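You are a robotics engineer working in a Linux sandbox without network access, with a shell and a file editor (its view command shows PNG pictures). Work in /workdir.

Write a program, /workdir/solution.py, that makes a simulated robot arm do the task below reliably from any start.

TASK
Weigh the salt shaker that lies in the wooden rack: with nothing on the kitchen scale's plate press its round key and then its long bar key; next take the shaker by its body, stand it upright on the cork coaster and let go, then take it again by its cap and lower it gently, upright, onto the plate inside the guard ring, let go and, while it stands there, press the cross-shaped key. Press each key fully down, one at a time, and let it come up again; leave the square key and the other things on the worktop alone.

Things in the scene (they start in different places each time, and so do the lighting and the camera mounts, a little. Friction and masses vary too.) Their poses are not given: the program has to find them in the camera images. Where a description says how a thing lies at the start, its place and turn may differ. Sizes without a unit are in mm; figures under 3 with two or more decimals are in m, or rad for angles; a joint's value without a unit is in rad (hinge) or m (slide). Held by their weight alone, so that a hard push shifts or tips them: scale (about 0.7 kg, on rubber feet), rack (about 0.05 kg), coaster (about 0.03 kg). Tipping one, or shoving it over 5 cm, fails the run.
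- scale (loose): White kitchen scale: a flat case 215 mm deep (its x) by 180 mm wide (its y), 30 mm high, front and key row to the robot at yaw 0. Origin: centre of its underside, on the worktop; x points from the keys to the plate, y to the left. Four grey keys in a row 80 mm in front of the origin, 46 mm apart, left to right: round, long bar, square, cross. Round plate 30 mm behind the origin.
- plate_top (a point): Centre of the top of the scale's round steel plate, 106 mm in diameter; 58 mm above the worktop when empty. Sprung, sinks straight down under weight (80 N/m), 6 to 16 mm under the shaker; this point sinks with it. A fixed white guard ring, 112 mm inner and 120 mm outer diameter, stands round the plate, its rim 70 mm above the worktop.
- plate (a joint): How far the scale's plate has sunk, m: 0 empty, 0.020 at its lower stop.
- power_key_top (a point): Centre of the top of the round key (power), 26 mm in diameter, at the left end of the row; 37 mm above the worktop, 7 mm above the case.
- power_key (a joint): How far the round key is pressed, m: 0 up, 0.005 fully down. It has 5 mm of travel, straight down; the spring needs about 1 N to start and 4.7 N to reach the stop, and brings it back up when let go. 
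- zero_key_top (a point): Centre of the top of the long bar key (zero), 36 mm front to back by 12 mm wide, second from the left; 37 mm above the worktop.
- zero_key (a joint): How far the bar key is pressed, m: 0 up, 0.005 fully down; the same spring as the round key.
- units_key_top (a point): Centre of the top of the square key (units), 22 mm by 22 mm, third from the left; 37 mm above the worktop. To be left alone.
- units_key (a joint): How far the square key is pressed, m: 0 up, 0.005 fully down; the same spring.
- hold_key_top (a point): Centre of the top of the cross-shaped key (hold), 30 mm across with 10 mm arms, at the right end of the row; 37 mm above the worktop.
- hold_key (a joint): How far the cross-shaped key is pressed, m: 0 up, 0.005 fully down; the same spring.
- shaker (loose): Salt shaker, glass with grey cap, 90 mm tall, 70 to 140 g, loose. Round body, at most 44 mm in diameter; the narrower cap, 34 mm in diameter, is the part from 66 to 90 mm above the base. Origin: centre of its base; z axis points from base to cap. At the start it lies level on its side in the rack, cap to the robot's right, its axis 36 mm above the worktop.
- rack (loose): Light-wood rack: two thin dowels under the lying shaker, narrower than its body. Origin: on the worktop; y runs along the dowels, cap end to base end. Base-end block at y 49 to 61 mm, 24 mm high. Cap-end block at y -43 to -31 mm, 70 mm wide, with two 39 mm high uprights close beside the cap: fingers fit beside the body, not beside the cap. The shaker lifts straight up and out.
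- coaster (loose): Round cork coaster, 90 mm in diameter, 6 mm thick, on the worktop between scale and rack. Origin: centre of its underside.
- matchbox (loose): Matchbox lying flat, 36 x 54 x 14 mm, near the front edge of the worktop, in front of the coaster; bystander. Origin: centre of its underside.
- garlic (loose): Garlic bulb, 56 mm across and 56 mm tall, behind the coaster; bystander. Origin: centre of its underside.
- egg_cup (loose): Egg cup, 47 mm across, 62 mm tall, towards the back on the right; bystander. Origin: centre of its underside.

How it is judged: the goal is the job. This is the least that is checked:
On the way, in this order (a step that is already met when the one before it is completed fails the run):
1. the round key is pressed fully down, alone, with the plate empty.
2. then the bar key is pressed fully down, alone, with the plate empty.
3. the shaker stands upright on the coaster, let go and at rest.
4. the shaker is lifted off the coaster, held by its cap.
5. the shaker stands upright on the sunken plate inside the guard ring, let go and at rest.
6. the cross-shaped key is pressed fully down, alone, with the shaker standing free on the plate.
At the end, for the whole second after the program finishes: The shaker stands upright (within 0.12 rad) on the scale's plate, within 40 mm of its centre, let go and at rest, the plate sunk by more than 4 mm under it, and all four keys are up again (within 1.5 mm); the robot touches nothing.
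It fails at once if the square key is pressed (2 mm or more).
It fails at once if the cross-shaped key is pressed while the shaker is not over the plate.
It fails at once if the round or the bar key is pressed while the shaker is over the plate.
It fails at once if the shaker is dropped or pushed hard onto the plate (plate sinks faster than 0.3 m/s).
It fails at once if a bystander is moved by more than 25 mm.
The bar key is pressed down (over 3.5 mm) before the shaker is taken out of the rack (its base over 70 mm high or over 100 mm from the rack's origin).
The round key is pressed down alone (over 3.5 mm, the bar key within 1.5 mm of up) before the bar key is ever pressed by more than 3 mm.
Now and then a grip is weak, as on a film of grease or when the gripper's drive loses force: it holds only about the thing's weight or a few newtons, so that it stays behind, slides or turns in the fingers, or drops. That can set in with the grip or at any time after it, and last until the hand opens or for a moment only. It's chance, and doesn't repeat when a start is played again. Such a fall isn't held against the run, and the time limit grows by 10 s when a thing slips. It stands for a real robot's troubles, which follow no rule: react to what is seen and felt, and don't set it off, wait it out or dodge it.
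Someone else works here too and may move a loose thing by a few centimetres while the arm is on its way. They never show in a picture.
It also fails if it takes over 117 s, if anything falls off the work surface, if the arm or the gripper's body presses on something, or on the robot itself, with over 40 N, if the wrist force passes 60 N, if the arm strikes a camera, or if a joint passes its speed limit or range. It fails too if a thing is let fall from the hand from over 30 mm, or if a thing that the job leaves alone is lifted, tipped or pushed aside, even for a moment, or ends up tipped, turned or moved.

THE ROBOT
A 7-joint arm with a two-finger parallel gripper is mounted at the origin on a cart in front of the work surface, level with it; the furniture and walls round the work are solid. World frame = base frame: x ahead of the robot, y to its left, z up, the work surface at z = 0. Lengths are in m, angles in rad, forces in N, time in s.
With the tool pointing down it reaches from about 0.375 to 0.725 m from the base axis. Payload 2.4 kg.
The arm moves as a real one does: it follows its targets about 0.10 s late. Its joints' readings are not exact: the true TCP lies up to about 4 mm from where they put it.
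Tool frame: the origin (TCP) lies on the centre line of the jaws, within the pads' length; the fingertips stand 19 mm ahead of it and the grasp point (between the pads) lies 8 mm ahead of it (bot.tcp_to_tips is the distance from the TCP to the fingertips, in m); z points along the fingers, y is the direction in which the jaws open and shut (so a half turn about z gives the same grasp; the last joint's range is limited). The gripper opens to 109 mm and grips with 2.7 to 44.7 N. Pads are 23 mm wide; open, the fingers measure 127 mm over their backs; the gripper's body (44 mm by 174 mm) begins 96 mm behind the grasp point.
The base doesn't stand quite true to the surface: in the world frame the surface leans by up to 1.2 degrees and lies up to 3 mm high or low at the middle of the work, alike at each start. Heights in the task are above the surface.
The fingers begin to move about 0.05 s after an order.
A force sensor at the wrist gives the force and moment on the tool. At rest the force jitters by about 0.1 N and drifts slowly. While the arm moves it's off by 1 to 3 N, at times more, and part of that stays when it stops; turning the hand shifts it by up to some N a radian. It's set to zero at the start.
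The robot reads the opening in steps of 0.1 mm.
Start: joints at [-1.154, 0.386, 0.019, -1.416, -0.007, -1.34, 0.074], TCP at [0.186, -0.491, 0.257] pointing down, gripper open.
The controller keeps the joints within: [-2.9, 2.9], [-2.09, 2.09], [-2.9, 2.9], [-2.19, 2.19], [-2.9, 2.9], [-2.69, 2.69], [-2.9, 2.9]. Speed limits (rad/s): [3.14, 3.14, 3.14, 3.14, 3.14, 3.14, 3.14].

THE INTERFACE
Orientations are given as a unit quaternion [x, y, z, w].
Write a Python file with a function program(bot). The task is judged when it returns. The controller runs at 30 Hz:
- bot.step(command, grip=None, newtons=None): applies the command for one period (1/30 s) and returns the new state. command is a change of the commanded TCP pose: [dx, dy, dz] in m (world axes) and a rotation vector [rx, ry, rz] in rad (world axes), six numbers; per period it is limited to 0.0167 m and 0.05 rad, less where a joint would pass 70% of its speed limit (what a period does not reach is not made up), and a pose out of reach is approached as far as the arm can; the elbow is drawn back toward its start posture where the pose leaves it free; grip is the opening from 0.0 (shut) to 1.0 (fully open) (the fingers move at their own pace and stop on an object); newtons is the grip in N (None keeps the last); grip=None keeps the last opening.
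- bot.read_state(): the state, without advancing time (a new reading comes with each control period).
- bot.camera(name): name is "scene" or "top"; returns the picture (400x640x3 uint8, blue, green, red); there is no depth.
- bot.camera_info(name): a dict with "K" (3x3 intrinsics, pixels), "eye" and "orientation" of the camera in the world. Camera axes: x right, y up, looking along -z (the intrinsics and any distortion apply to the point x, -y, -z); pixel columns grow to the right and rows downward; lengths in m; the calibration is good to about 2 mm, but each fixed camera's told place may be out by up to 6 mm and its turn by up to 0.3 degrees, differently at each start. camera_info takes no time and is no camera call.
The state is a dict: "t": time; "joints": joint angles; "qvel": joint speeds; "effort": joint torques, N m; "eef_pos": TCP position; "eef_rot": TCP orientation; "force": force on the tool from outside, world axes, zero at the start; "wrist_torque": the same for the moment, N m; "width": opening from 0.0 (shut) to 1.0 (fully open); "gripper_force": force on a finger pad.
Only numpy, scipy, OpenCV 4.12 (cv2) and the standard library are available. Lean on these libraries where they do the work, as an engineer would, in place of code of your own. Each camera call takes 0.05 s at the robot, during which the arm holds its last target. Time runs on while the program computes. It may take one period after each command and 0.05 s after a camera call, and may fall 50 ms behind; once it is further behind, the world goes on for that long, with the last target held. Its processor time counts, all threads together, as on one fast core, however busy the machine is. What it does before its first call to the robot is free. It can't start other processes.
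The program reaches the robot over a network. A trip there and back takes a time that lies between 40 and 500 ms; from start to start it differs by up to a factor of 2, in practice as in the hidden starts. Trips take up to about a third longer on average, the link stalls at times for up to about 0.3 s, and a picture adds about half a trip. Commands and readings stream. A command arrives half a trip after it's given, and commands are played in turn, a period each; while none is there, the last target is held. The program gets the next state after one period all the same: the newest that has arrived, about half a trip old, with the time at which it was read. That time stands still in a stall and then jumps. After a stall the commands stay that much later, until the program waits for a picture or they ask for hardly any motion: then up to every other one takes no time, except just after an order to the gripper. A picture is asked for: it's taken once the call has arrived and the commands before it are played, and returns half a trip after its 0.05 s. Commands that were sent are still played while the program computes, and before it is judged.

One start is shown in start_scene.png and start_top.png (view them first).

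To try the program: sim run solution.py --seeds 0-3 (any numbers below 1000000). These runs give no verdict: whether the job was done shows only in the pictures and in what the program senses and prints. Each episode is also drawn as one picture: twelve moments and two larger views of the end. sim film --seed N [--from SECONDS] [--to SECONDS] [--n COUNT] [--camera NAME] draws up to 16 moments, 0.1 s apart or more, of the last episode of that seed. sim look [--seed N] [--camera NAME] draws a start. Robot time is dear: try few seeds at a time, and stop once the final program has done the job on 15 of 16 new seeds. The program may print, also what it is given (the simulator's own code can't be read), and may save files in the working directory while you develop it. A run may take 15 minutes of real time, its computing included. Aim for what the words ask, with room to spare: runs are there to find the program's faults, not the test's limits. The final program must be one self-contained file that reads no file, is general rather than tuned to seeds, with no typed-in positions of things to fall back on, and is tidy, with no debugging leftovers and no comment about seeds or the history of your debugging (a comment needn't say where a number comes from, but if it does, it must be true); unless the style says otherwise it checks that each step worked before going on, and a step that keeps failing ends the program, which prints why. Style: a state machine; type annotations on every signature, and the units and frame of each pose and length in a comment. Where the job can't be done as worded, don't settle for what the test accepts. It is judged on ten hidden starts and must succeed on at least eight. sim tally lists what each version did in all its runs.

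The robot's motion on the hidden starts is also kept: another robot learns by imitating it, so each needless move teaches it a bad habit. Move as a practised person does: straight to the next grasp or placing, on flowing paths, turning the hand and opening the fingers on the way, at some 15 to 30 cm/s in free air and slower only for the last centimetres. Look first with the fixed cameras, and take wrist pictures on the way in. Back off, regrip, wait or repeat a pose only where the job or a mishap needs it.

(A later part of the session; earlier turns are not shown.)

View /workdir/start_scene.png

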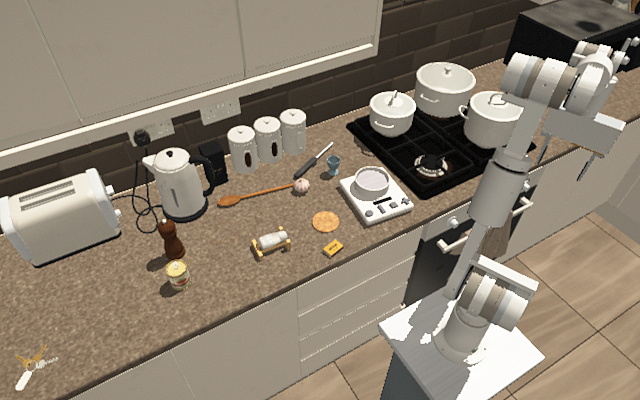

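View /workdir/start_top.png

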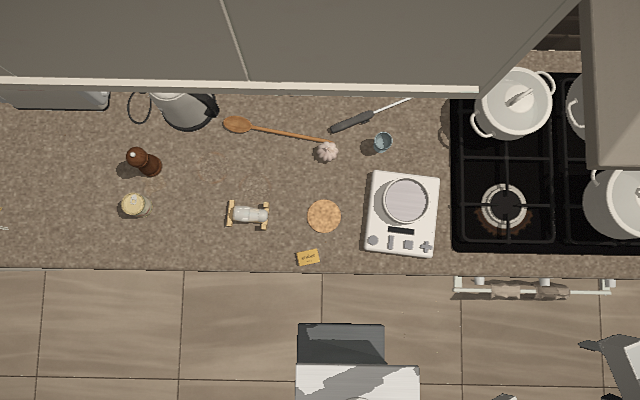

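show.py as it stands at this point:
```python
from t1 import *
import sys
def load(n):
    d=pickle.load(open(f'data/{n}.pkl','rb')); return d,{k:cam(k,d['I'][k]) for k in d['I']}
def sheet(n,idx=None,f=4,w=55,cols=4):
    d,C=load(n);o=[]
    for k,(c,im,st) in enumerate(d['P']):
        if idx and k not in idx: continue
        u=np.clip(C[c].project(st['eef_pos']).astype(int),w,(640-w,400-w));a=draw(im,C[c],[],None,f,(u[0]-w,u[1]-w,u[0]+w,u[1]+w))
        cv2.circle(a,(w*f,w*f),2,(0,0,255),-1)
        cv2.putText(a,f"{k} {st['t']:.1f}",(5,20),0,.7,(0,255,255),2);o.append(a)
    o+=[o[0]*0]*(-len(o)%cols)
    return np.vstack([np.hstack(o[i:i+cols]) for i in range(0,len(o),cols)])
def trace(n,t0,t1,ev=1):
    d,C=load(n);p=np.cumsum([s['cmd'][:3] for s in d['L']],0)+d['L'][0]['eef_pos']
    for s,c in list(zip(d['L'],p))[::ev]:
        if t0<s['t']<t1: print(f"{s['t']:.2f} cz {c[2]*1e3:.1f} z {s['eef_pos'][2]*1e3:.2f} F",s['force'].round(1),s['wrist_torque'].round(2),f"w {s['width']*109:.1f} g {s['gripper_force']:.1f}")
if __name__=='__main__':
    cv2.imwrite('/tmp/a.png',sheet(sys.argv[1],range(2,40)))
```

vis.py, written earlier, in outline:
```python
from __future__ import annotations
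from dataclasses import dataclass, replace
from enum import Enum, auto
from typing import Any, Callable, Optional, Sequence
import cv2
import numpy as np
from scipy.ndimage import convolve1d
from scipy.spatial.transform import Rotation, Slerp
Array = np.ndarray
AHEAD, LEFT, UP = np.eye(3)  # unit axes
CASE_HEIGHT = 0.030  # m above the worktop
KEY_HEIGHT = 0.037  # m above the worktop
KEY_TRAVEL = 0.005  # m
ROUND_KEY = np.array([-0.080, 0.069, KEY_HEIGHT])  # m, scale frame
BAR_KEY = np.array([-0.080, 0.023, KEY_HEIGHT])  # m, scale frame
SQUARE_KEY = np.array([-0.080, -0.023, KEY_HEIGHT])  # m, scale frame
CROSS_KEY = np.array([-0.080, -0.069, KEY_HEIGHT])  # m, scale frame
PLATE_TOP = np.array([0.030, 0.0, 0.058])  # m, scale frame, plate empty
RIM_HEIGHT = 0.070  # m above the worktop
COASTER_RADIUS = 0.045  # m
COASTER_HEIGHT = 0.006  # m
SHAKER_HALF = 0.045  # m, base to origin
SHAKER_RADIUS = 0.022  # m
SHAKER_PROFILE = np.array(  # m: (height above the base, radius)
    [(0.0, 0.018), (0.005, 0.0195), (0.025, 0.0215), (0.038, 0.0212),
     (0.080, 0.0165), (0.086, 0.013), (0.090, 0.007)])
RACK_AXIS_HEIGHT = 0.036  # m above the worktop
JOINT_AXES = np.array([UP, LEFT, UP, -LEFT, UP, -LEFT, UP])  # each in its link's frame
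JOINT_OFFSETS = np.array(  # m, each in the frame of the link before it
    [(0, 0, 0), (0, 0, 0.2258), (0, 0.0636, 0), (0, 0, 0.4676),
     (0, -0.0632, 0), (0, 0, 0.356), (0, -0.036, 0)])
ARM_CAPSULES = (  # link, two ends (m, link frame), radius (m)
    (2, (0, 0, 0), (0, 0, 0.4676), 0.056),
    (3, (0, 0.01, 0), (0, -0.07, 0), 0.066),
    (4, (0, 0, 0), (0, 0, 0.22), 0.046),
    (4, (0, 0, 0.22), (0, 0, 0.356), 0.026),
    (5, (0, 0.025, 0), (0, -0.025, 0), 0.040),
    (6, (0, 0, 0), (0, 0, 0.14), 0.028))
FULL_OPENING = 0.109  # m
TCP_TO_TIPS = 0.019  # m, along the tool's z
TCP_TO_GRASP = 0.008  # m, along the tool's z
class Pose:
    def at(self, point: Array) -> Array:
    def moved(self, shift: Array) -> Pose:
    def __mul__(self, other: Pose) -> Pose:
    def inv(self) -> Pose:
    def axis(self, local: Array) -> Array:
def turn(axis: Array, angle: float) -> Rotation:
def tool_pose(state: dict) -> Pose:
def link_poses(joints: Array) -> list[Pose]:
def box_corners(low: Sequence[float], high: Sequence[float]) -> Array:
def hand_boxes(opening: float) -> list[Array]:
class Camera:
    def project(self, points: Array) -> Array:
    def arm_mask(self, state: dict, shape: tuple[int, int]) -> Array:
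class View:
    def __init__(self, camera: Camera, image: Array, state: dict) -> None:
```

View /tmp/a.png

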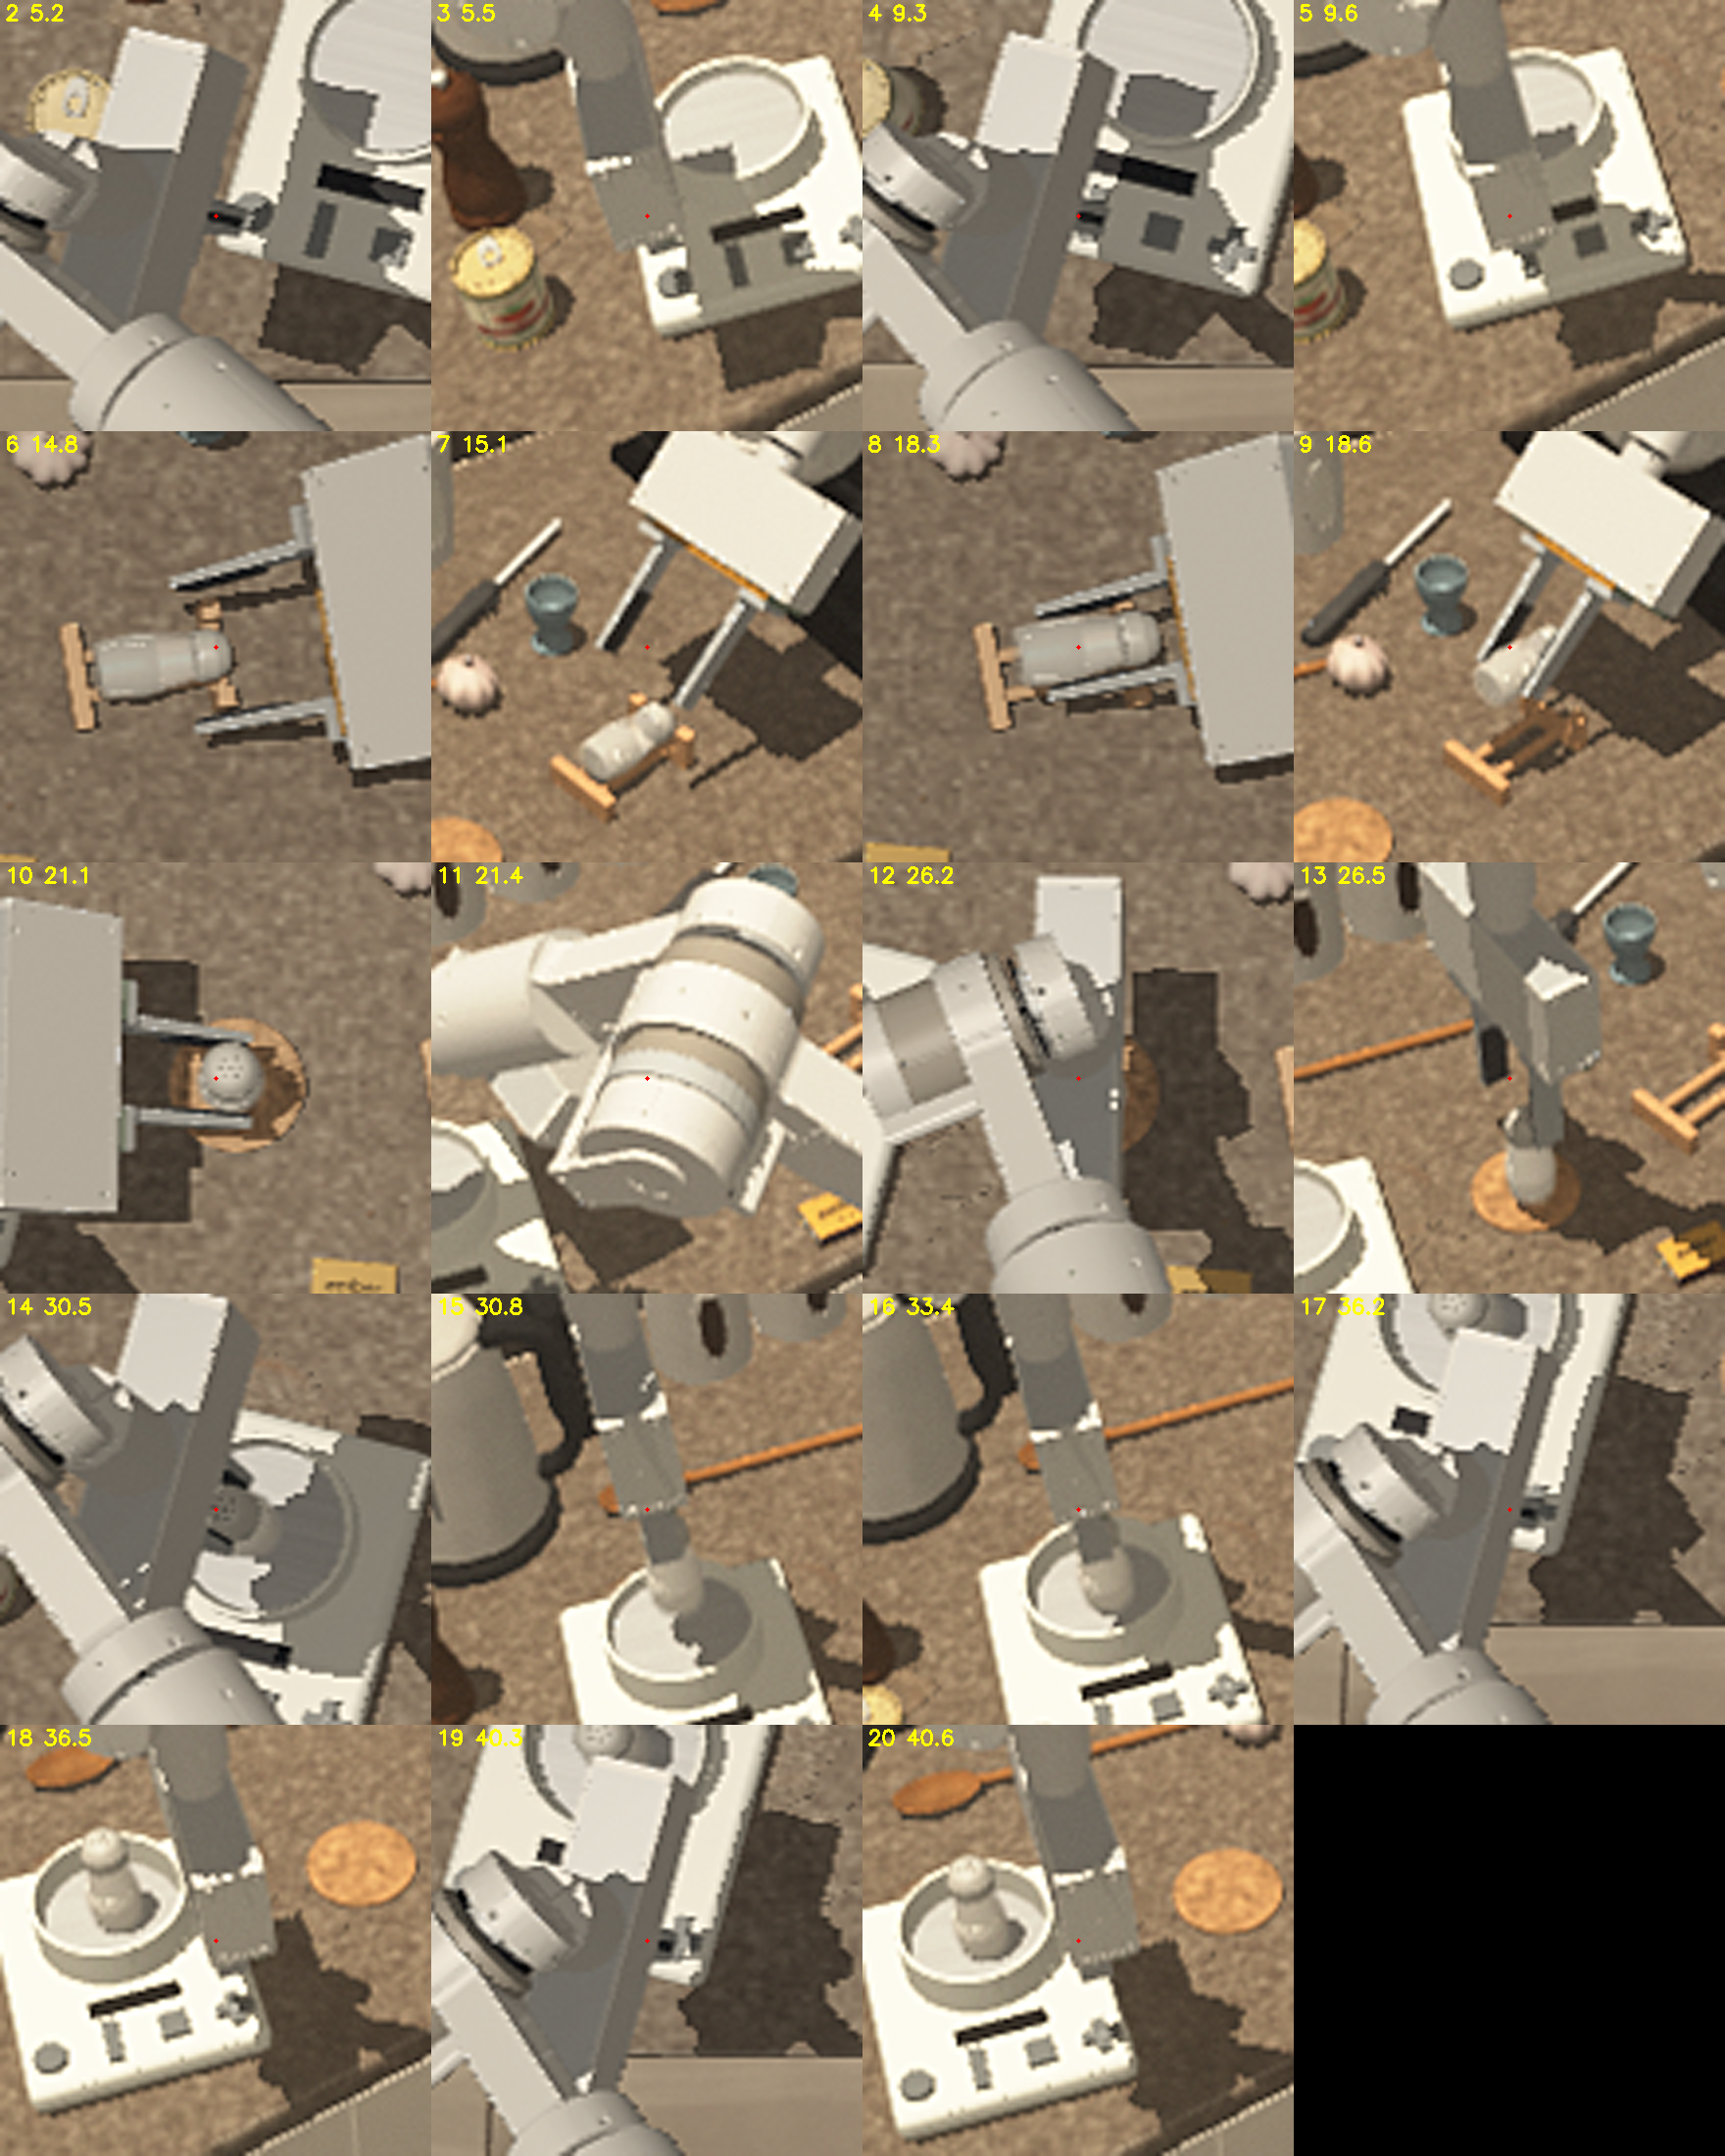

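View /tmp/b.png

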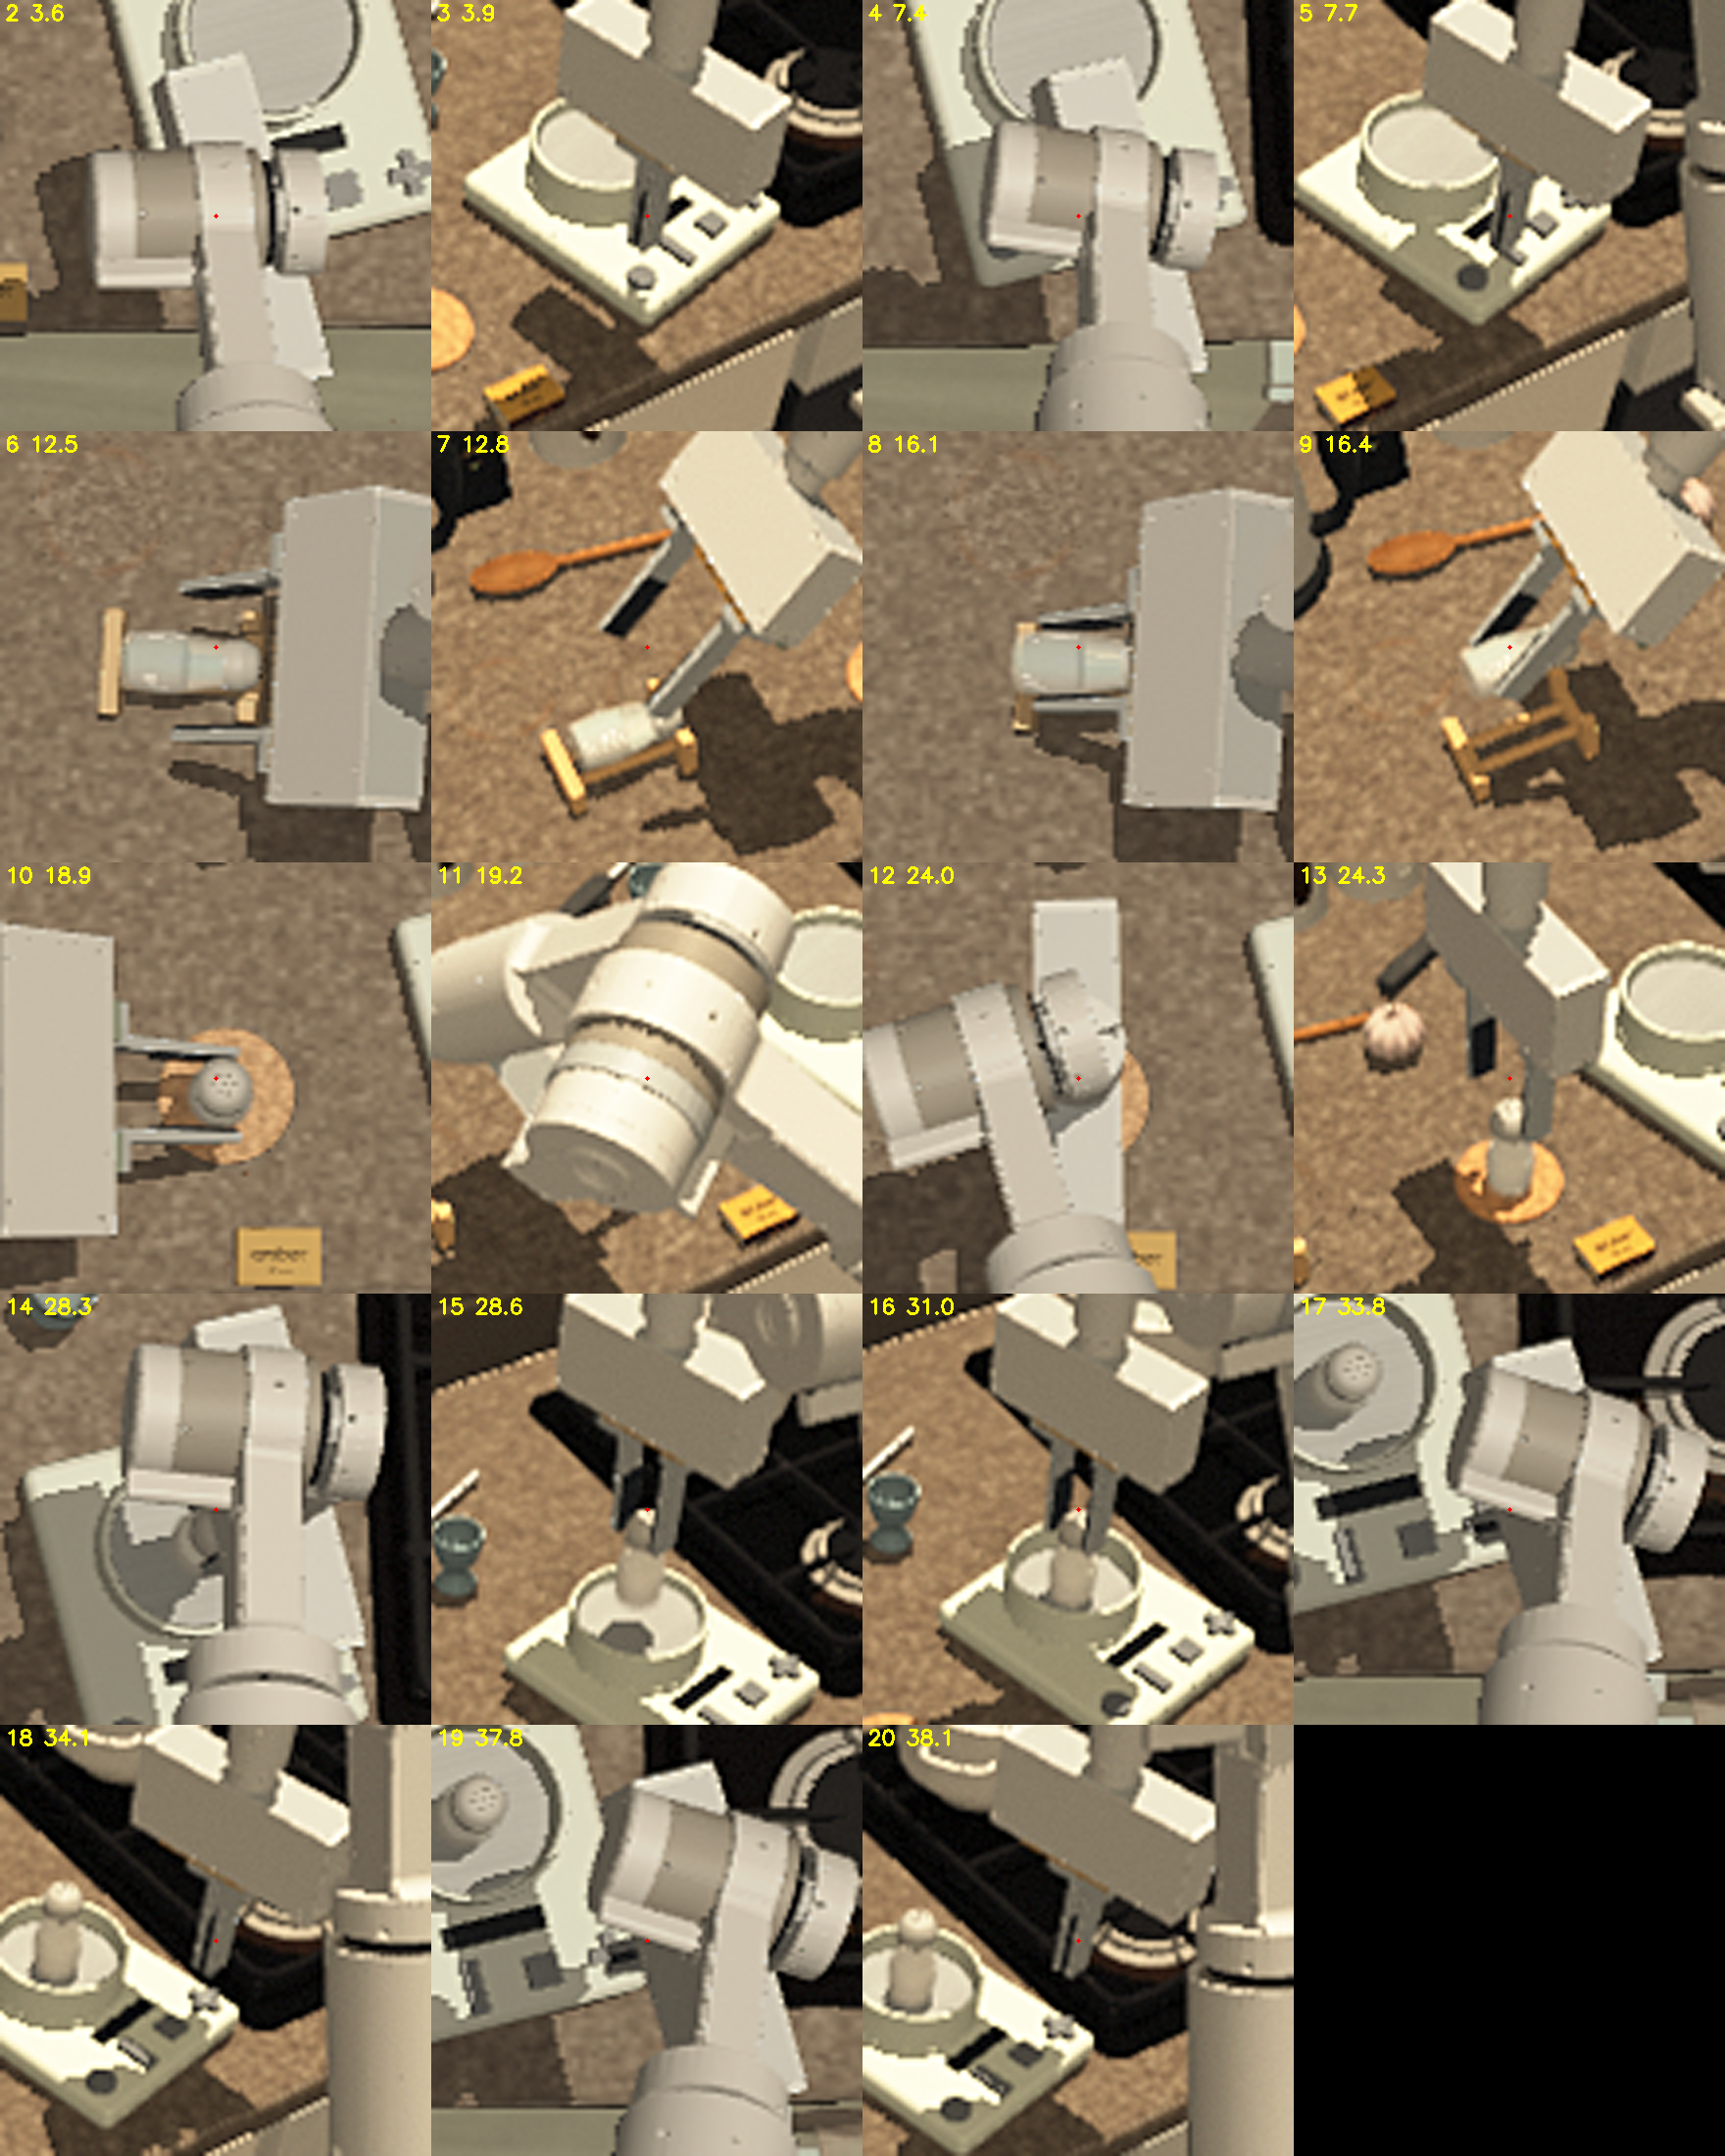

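```bash
cd /workdir; cat > t2.py <<'E'
from show import *
import vis
def hand_model(op,L):
    boxes=hand_boxes(op); boxes[0]=box_corners((-.022,-.087,-L),(.022,.087,-.088))
    def outline(c,p):
        H=[cv2.convexHull(c.project(p.at(b)).astype('f4'))[:,0] for b in boxes]
        o=[sample_polygon(h,48) for h in H];px=np.vstack([a for a,_ in o]);n=np.vstack([a for _,a in o])
        k=[all(cv2.pointPolygonTest(h,u,False)<0 for h in H) for u in (px+2*n).tolist()]
        return px[k],n[k]
    return Model(outline,(6.,0,-4.))
out=[]
for n in('r03083','r00437'):
    d,C=load(n);row=[]
    for k in(6,10,7):
        c,im,st=d['P'][k]
        hb=vis.hand_boxes; vis.hand_boxes=lambda o:[]; v=View(C[c],im,st); vis.hand_boxes=hb
        for L in(.16,.165,.18,.175,.17):
            m=hand_model(st['width']*.109,L);t=time.process_time();f=fit(m,[v],tool_pose(st),level_spans(.018));print(n,k,L,f.pose.pos-st['eef_pos'],round(f.match,2),f.seen,time.process_time()-t)
        u=C[c].project(st['eef_pos']).astype(int)
        row.append(draw(im,C[c],[(m,f.pose)],None,4,(u[0]-75,u[1]-70,u[0]+75,u[1]+60)))
    out.append(np.hstack(row))
cv2.imwrite('/tmp/a.png',np.vstack(out))
E
python3 t2.py
```

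View /tmp/a.png

```text
r03083 6 0.16 [0.0015 0.0045 0.    ] 0.62 0.9491525423728814 0.01769449600000006
r03083 6 0.165 [ 0.0038 -0.006   0.    ] 0.65 0.95 0.015257910000000097
r03083 6 0.18 [0.0023 0.0023 0.    ] 0.7 0.9491525423728814 0.013055468000000126
r03083 6 0.175 [ 0.0038 -0.0053  0.    ] 0.72 0.9495798319327731 0.012489351000000148
r03083 6 0.17 [ 0.0038 -0.0067  0.    ] 0.73 0.9495798319327731 0.013458497000000236
r03083 10 0.16 [0.003  0.0068 0.    ] 0.63 0.9401709401709402 0.012535642000000013
r03083 10 0.165 [0.003  0.0068 0.    ] 0.65 0.940677966101695 0.01390935399999993
r03083 10 0.18 [0.003  0.0068 0.    ] 0.63 0.9491525423728814 0.012531787999999988
r03083 10 0.175 [0.003 0.006 0.   ] 0.67 0.940677966101695 0.012130001000000057
r03083 10 0.17 [0.003  0.0075 0.    ] 0.68 0.9491525423728814 0.012551835000000011
r03083 7 0.16 [-0.006  -0.0045  0.    ] 0.61 0.9541984732824428 0.011127043000000114
r03083 7 0.165 [-0.0022 -0.0113  0.    ] 0.66 0.9461538461538461 0.009925041999999884
r03083 7 0.18 [-0.0075 -0.003   0.    ] 0.65 0.9461538461538461 0.010672816999999668
r03083 7 0.175 [-0.006  -0.0045  0.    ] 0.69 0.9461538461538461 0.014754922000000281
r03083 7 0.17 [-0.0045 -0.0075  0.    ] 0.69 0.9541984732824428 0.012908355999999621
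r00437 6 0.16 [-0.0052  0.0045  0.    ] 0.59 0.9345794392523364 0.006617933000000242
r00437 6 0.165 [-0.0052  0.0038  0.    ] 0.6 0.9259259259259259 0.0065164769999999095
r00437 6 0.18 [-0.0067  0.0052  0.    ] 0.67 0.9166666666666666 0.005937592000000436
r00437 6 0.175 [-0.0068  0.0045  0.    ] 0.68 0.9166666666666666 0.009840620999999494
r00437 6 0.17 [-0.0068  0.0023  0.    ] 0.65 0.9166666666666666 0.013479926000000475
r00437 10 0.16 [-0.0045  0.0127  0.    ] 0.64 0.9385964912280702 0.014886155000000123
r00437 10 0.165 [-0.0045  0.0142  0.    ] 0.68 0.9385964912280702 0.013867502000000087
r00437 10 0.18 [-0.0052  0.0053  0.    ] 0.65 0.9473684210526315 0.014297587000000611
r00437 10 0.175 [-0.0045  0.0112  0.    ] 0.71 0.9473684210526315 0.01803836900000011
r00437 10 0.17 [-0.0045  0.0127  0.    ] 0.72 0.9473684210526315 0.0165324189999998
r00437 7 0.16 [ 0.003  -0.0037  0.    ] 0.64 0.9416666666666667 0.01749103399999985
r00437 7 0.165 [ 0.0052 -0.0067  0.    ] 0.7 0.940677966101695 0.014266198999999702
r00437 7 0.18 [ 0.003 -0.003  0.   ] 0.63 0.9333333333333333 0.012149566999999806
r00437 7 0.175 [ 0.0022 -0.0023  0.    ] 0.71 0.9411764705882353 0.017338355999999777
r00437 7 0.17 [ 0.0038 -0.0045  0.    ] 0.73 0.9411764705882353 0.01514410700000024
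```

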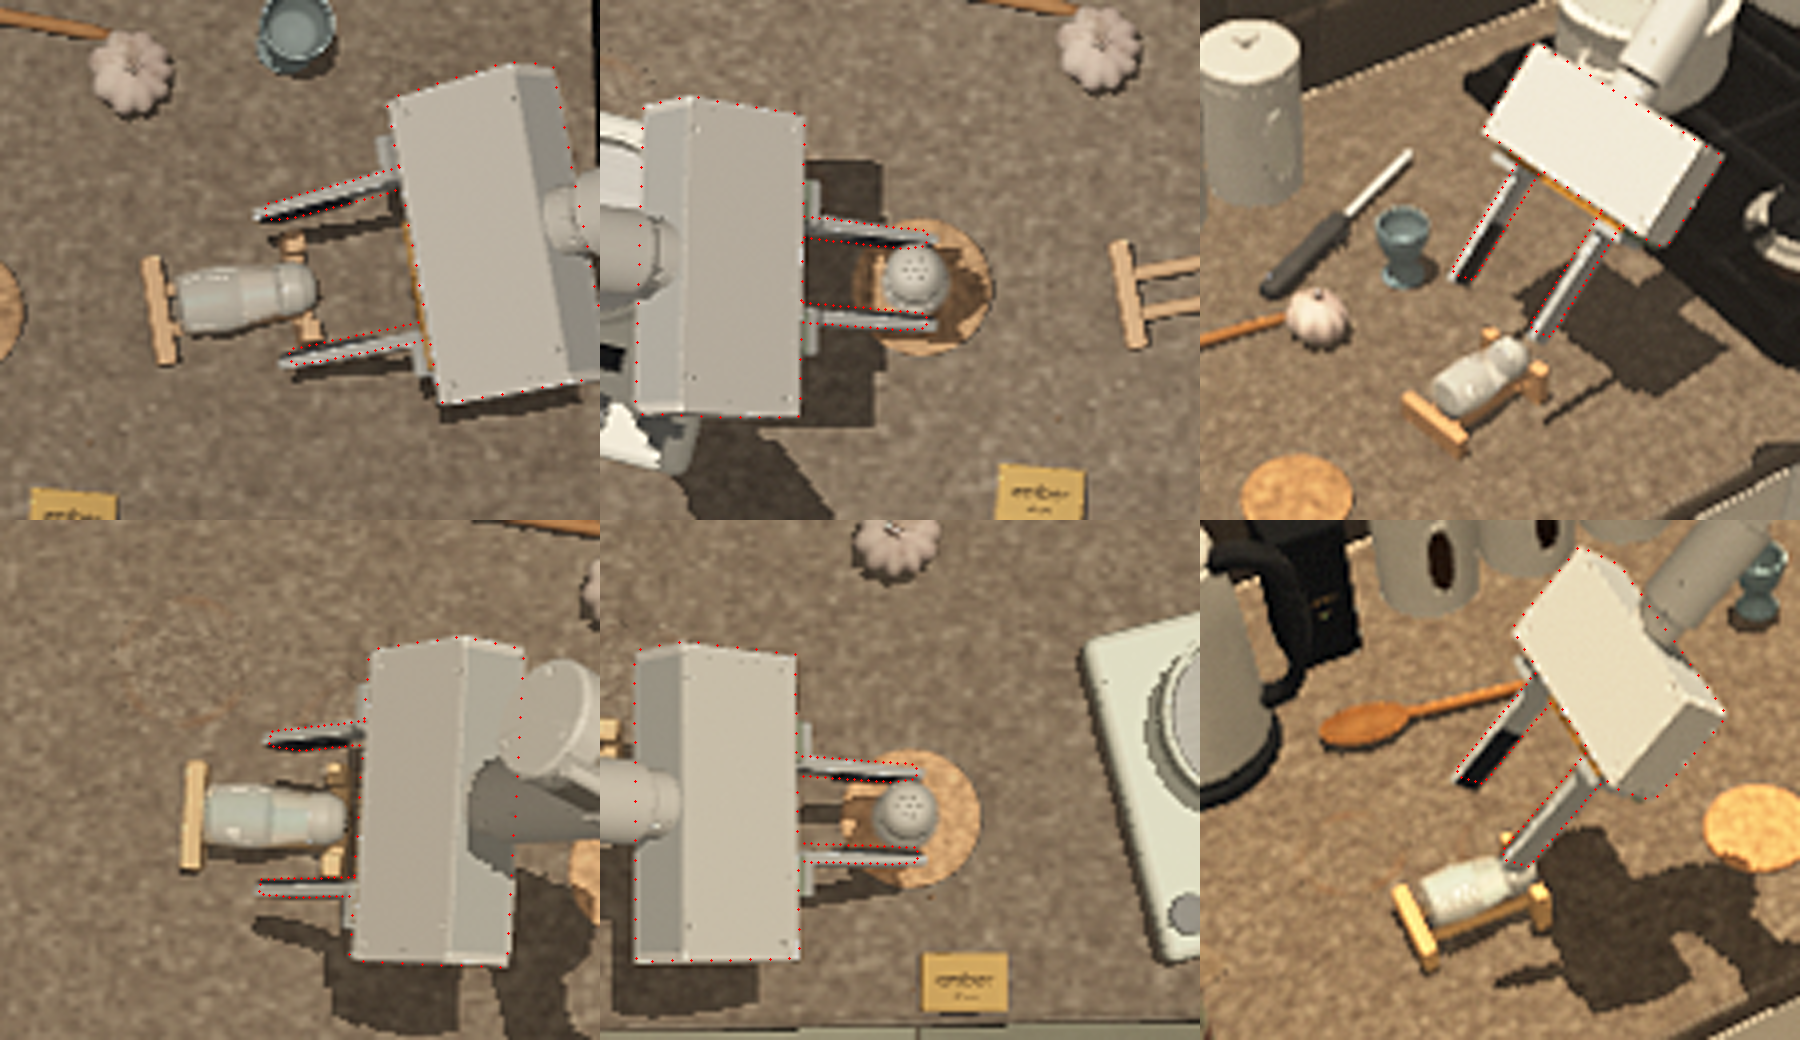

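```bash
cd /workdir; cat > t3.py <<'E'
from show import *
import vis
from scipy.optimize import minimize
def hand_model(op,q):
    fr,bk,th,wd,tip,fw,fin,fout=q*1e-3
    f=box_corners((-fw,op/2+fin,-fr),(fw,op/2+fout,tip))
    boxes=[box_corners((-th,-wd,-bk),(th,wd,-fr)),f,f*(1,-1,1)]
    def outline(c,p):
        H=[cv2.convexHull(c.project(p.at(b)).astype('f4'))[:,0] for b in boxes]
        o=[sample_polygon(h,96) for h in H];px=np.vstack([a for a,_ in o]);n=np.vstack([a for _,a in o])
        k=[all(cv2.pointPolygonTest(h,u,False)<0 for h in H) for u in (px+2*n).tolist()]
        return px[k],n[k]
    return Model(outline,(6.,0,-4.))
S=[]
vis.hand_boxes=lambda o:[]
for n in('r03083','r00437'):
    d,C=load(n)
    for k in(6,8,10,7,9,13):
        c,im,st=d['P'][k];S.append((View(C[c],im,st),st))
def sc(q,pr=False):
    F=[fit(hand_model(st['width']*.109,q),[v],tool_pose(st),level_spans(.018)) for v,st in S]
    if pr:
        for f,(v,st) in zip(F,S): print(v.camera.name,f.pose.pos-st['eef_pos'],round(f.match,2))
    return np.mean([f.match for f in F])
q=np.array([96,178,22,87,19,11.5,0,9.]);b=sc(q)
for it in range(4):
  for i in range(8):
    for dlt in(-2,-1,1,2):
        p=q.copy();p[i]+=dlt;s=sc(p)
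        if s>b:q,b=p,s
  print(q,b)
sc(q,True)
E
python3 t3.py
cat > t4.py <<'E'
from show import *
import vis
def es(feature,outline,shifts,reach):
    pixels, normals = outline
    sides = [cv2.remap(feature, (shifts[:, None] + pixels + side * normals).astype(np.float32), None,cv2.INTER_LINEAR, borderValue=np.nan) for side in (-reach, reach)]
    return np.tanh(np.abs(sides[0] - sides[1]))
for n,g in(('r03083',(.557,.387)),('r00437',(.541,-.114))):
    d,C=load(n);e0=vis.edge_strength
    for k in(0,1,2,3,4,5,7,9,13,17,18,19,20):
        c,im,st=d['P'][k];v=View(C[c],im,st);vis.edge_strength=e0
        s=fit(SCALE,[v],Pose(np.r_[g,0],Rotation.identity()),level_spans(.03),.3).pose
        vis.edge_strength=es;r=[]
        for w in(2,4):
          f=fit(Model(shaker_outline,(w,w,w)),[v],Pose(s.at([.03,0,.092]),s.rot),level_spans(.015),step=.003);r+=[f.match,f.seen,*(f.pose.pos-s.at([.03,0,.092]))[:2]]
        print(n,k,c,np.round(r,3))
    vis.edge_strength=e0
E
python3 t4.py
```

```text
[ 95.  179.   22.   87.   17.    9.5   3.   10. ] 0.7376515447849669
[ 95.  179.   22.   87.   17.    9.5   4.   11. ] 0.748679387455588
[ 95.  179.   22.   87.   18.    9.5   4.   11. ] 0.7488205662814158
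[ 95.  179.   22.   87.   19.    9.5   4.   11. ] 0.7490328697554728
top [0.0015 0.     0.    ] 0.91
top [0.0022 0.0022 0.    ] 0.89
top [0.0022 0.0008 0.    ] 0.82
scene [-0.0083  0.0038  0.    ] 0.82
scene [-0.0097  0.0037  0.    ] 0.69
scene [-0.009   0.0008  0.    ] 0.51
top [-0.006   0.0067  0.    ] 0.86
top [-0.006   0.0075  0.    ] 0.84
top [-0.006   0.0068  0.    ] 0.89
scene [-0.0007  0.0038  0.    ] 0.72
scene [-0.0008  0.0037  0.    ] 0.6
scene [-0.0008  0.0045  0.    ] 0.43
r03083 0 top [0.352 1.    0.017 0.02  0.406 1.    0.022 0.018]
r03083 1 scene [ 0.504  1.    -0.022 -0.022  0.603  1.    -0.022 -0.021]
r03083 2 top [0.474 1.    0.005 0.02  0.536 1.    0.006 0.022]
r03083 3 scene [ 0.542  1.    -0.005  0.022  0.565  1.    -0.002  0.022]
r03083 4 top [0.465 0.792 0.006 0.02  0.508 0.771 0.008 0.022]
r03083 5 scene [ 0.678  0.625 -0.017 -0.022  0.805  0.708 -0.022 -0.022]
r03083 7 scene [ 0.493  1.    -0.022 -0.022  0.59   1.    -0.022 -0.021]
r03083 9 scene [ 0.494  1.    -0.022 -0.022  0.588  1.    -0.022 -0.022]
r03083 13 scene [ 0.494  1.    -0.022 -0.022  0.589  1.    -0.022 -0.022]
r03083 17 top [ 0.795  0.708 -0.003 -0.002  0.943  0.729 -0.002 -0.001]
r03083 18 scene [ 0.783  1.    -0.007 -0.004  0.915  1.    -0.011 -0.004]
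r03083 19 top [ 0.781  0.646 -0.002 -0.005  0.937  0.667 -0.002 -0.004]
r03083 20 scene [ 0.781  1.    -0.007 -0.004  0.919  1.    -0.011 -0.004]
r00437 0 top [ 0.373  1.     0.022 -0.02   0.42   1.     0.021 -0.022]
r00437 1 scene [ 0.488  1.    -0.006  0.022  0.61   1.    -0.022 -0.016]
r00437 2 top [ 0.373  1.     0.022 -0.02   0.42   1.     0.021 -0.022]
r00437 3 scene [ 0.491  0.438 -0.019  0.013  0.567  0.438 -0.022  0.014]
r00437 4 top [ 0.493  0.75   0.019 -0.022  0.535  0.75   0.019 -0.022]
r00437 5 scene [ 0.483  0.771 -0.002  0.022  0.552  0.771 -0.002  0.022]
r00437 7 scene [ 0.482  1.    -0.006  0.022  0.572  1.    -0.022  0.004]
r00437 9 scene [ 0.476  1.    -0.017 -0.013  0.575  1.    -0.017 -0.013]
r00437 13 scene [ 0.48   1.    -0.016 -0.019  0.592  1.    -0.016 -0.017]
r00437 17 top [ 0.787  1.    -0.014  0.016  0.872  1.    -0.013  0.015]
r00437 18 scene [ 0.874  1.    -0.005  0.006  0.962  1.    -0.005  0.006]
r00437 19 top [ 0.791  1.    -0.013  0.016  0.857  1.    -0.014  0.015]
r00437 20 scene [ 0.88   1.    -0.005  0.007  0.958  1.    -0.005  0.006]
```

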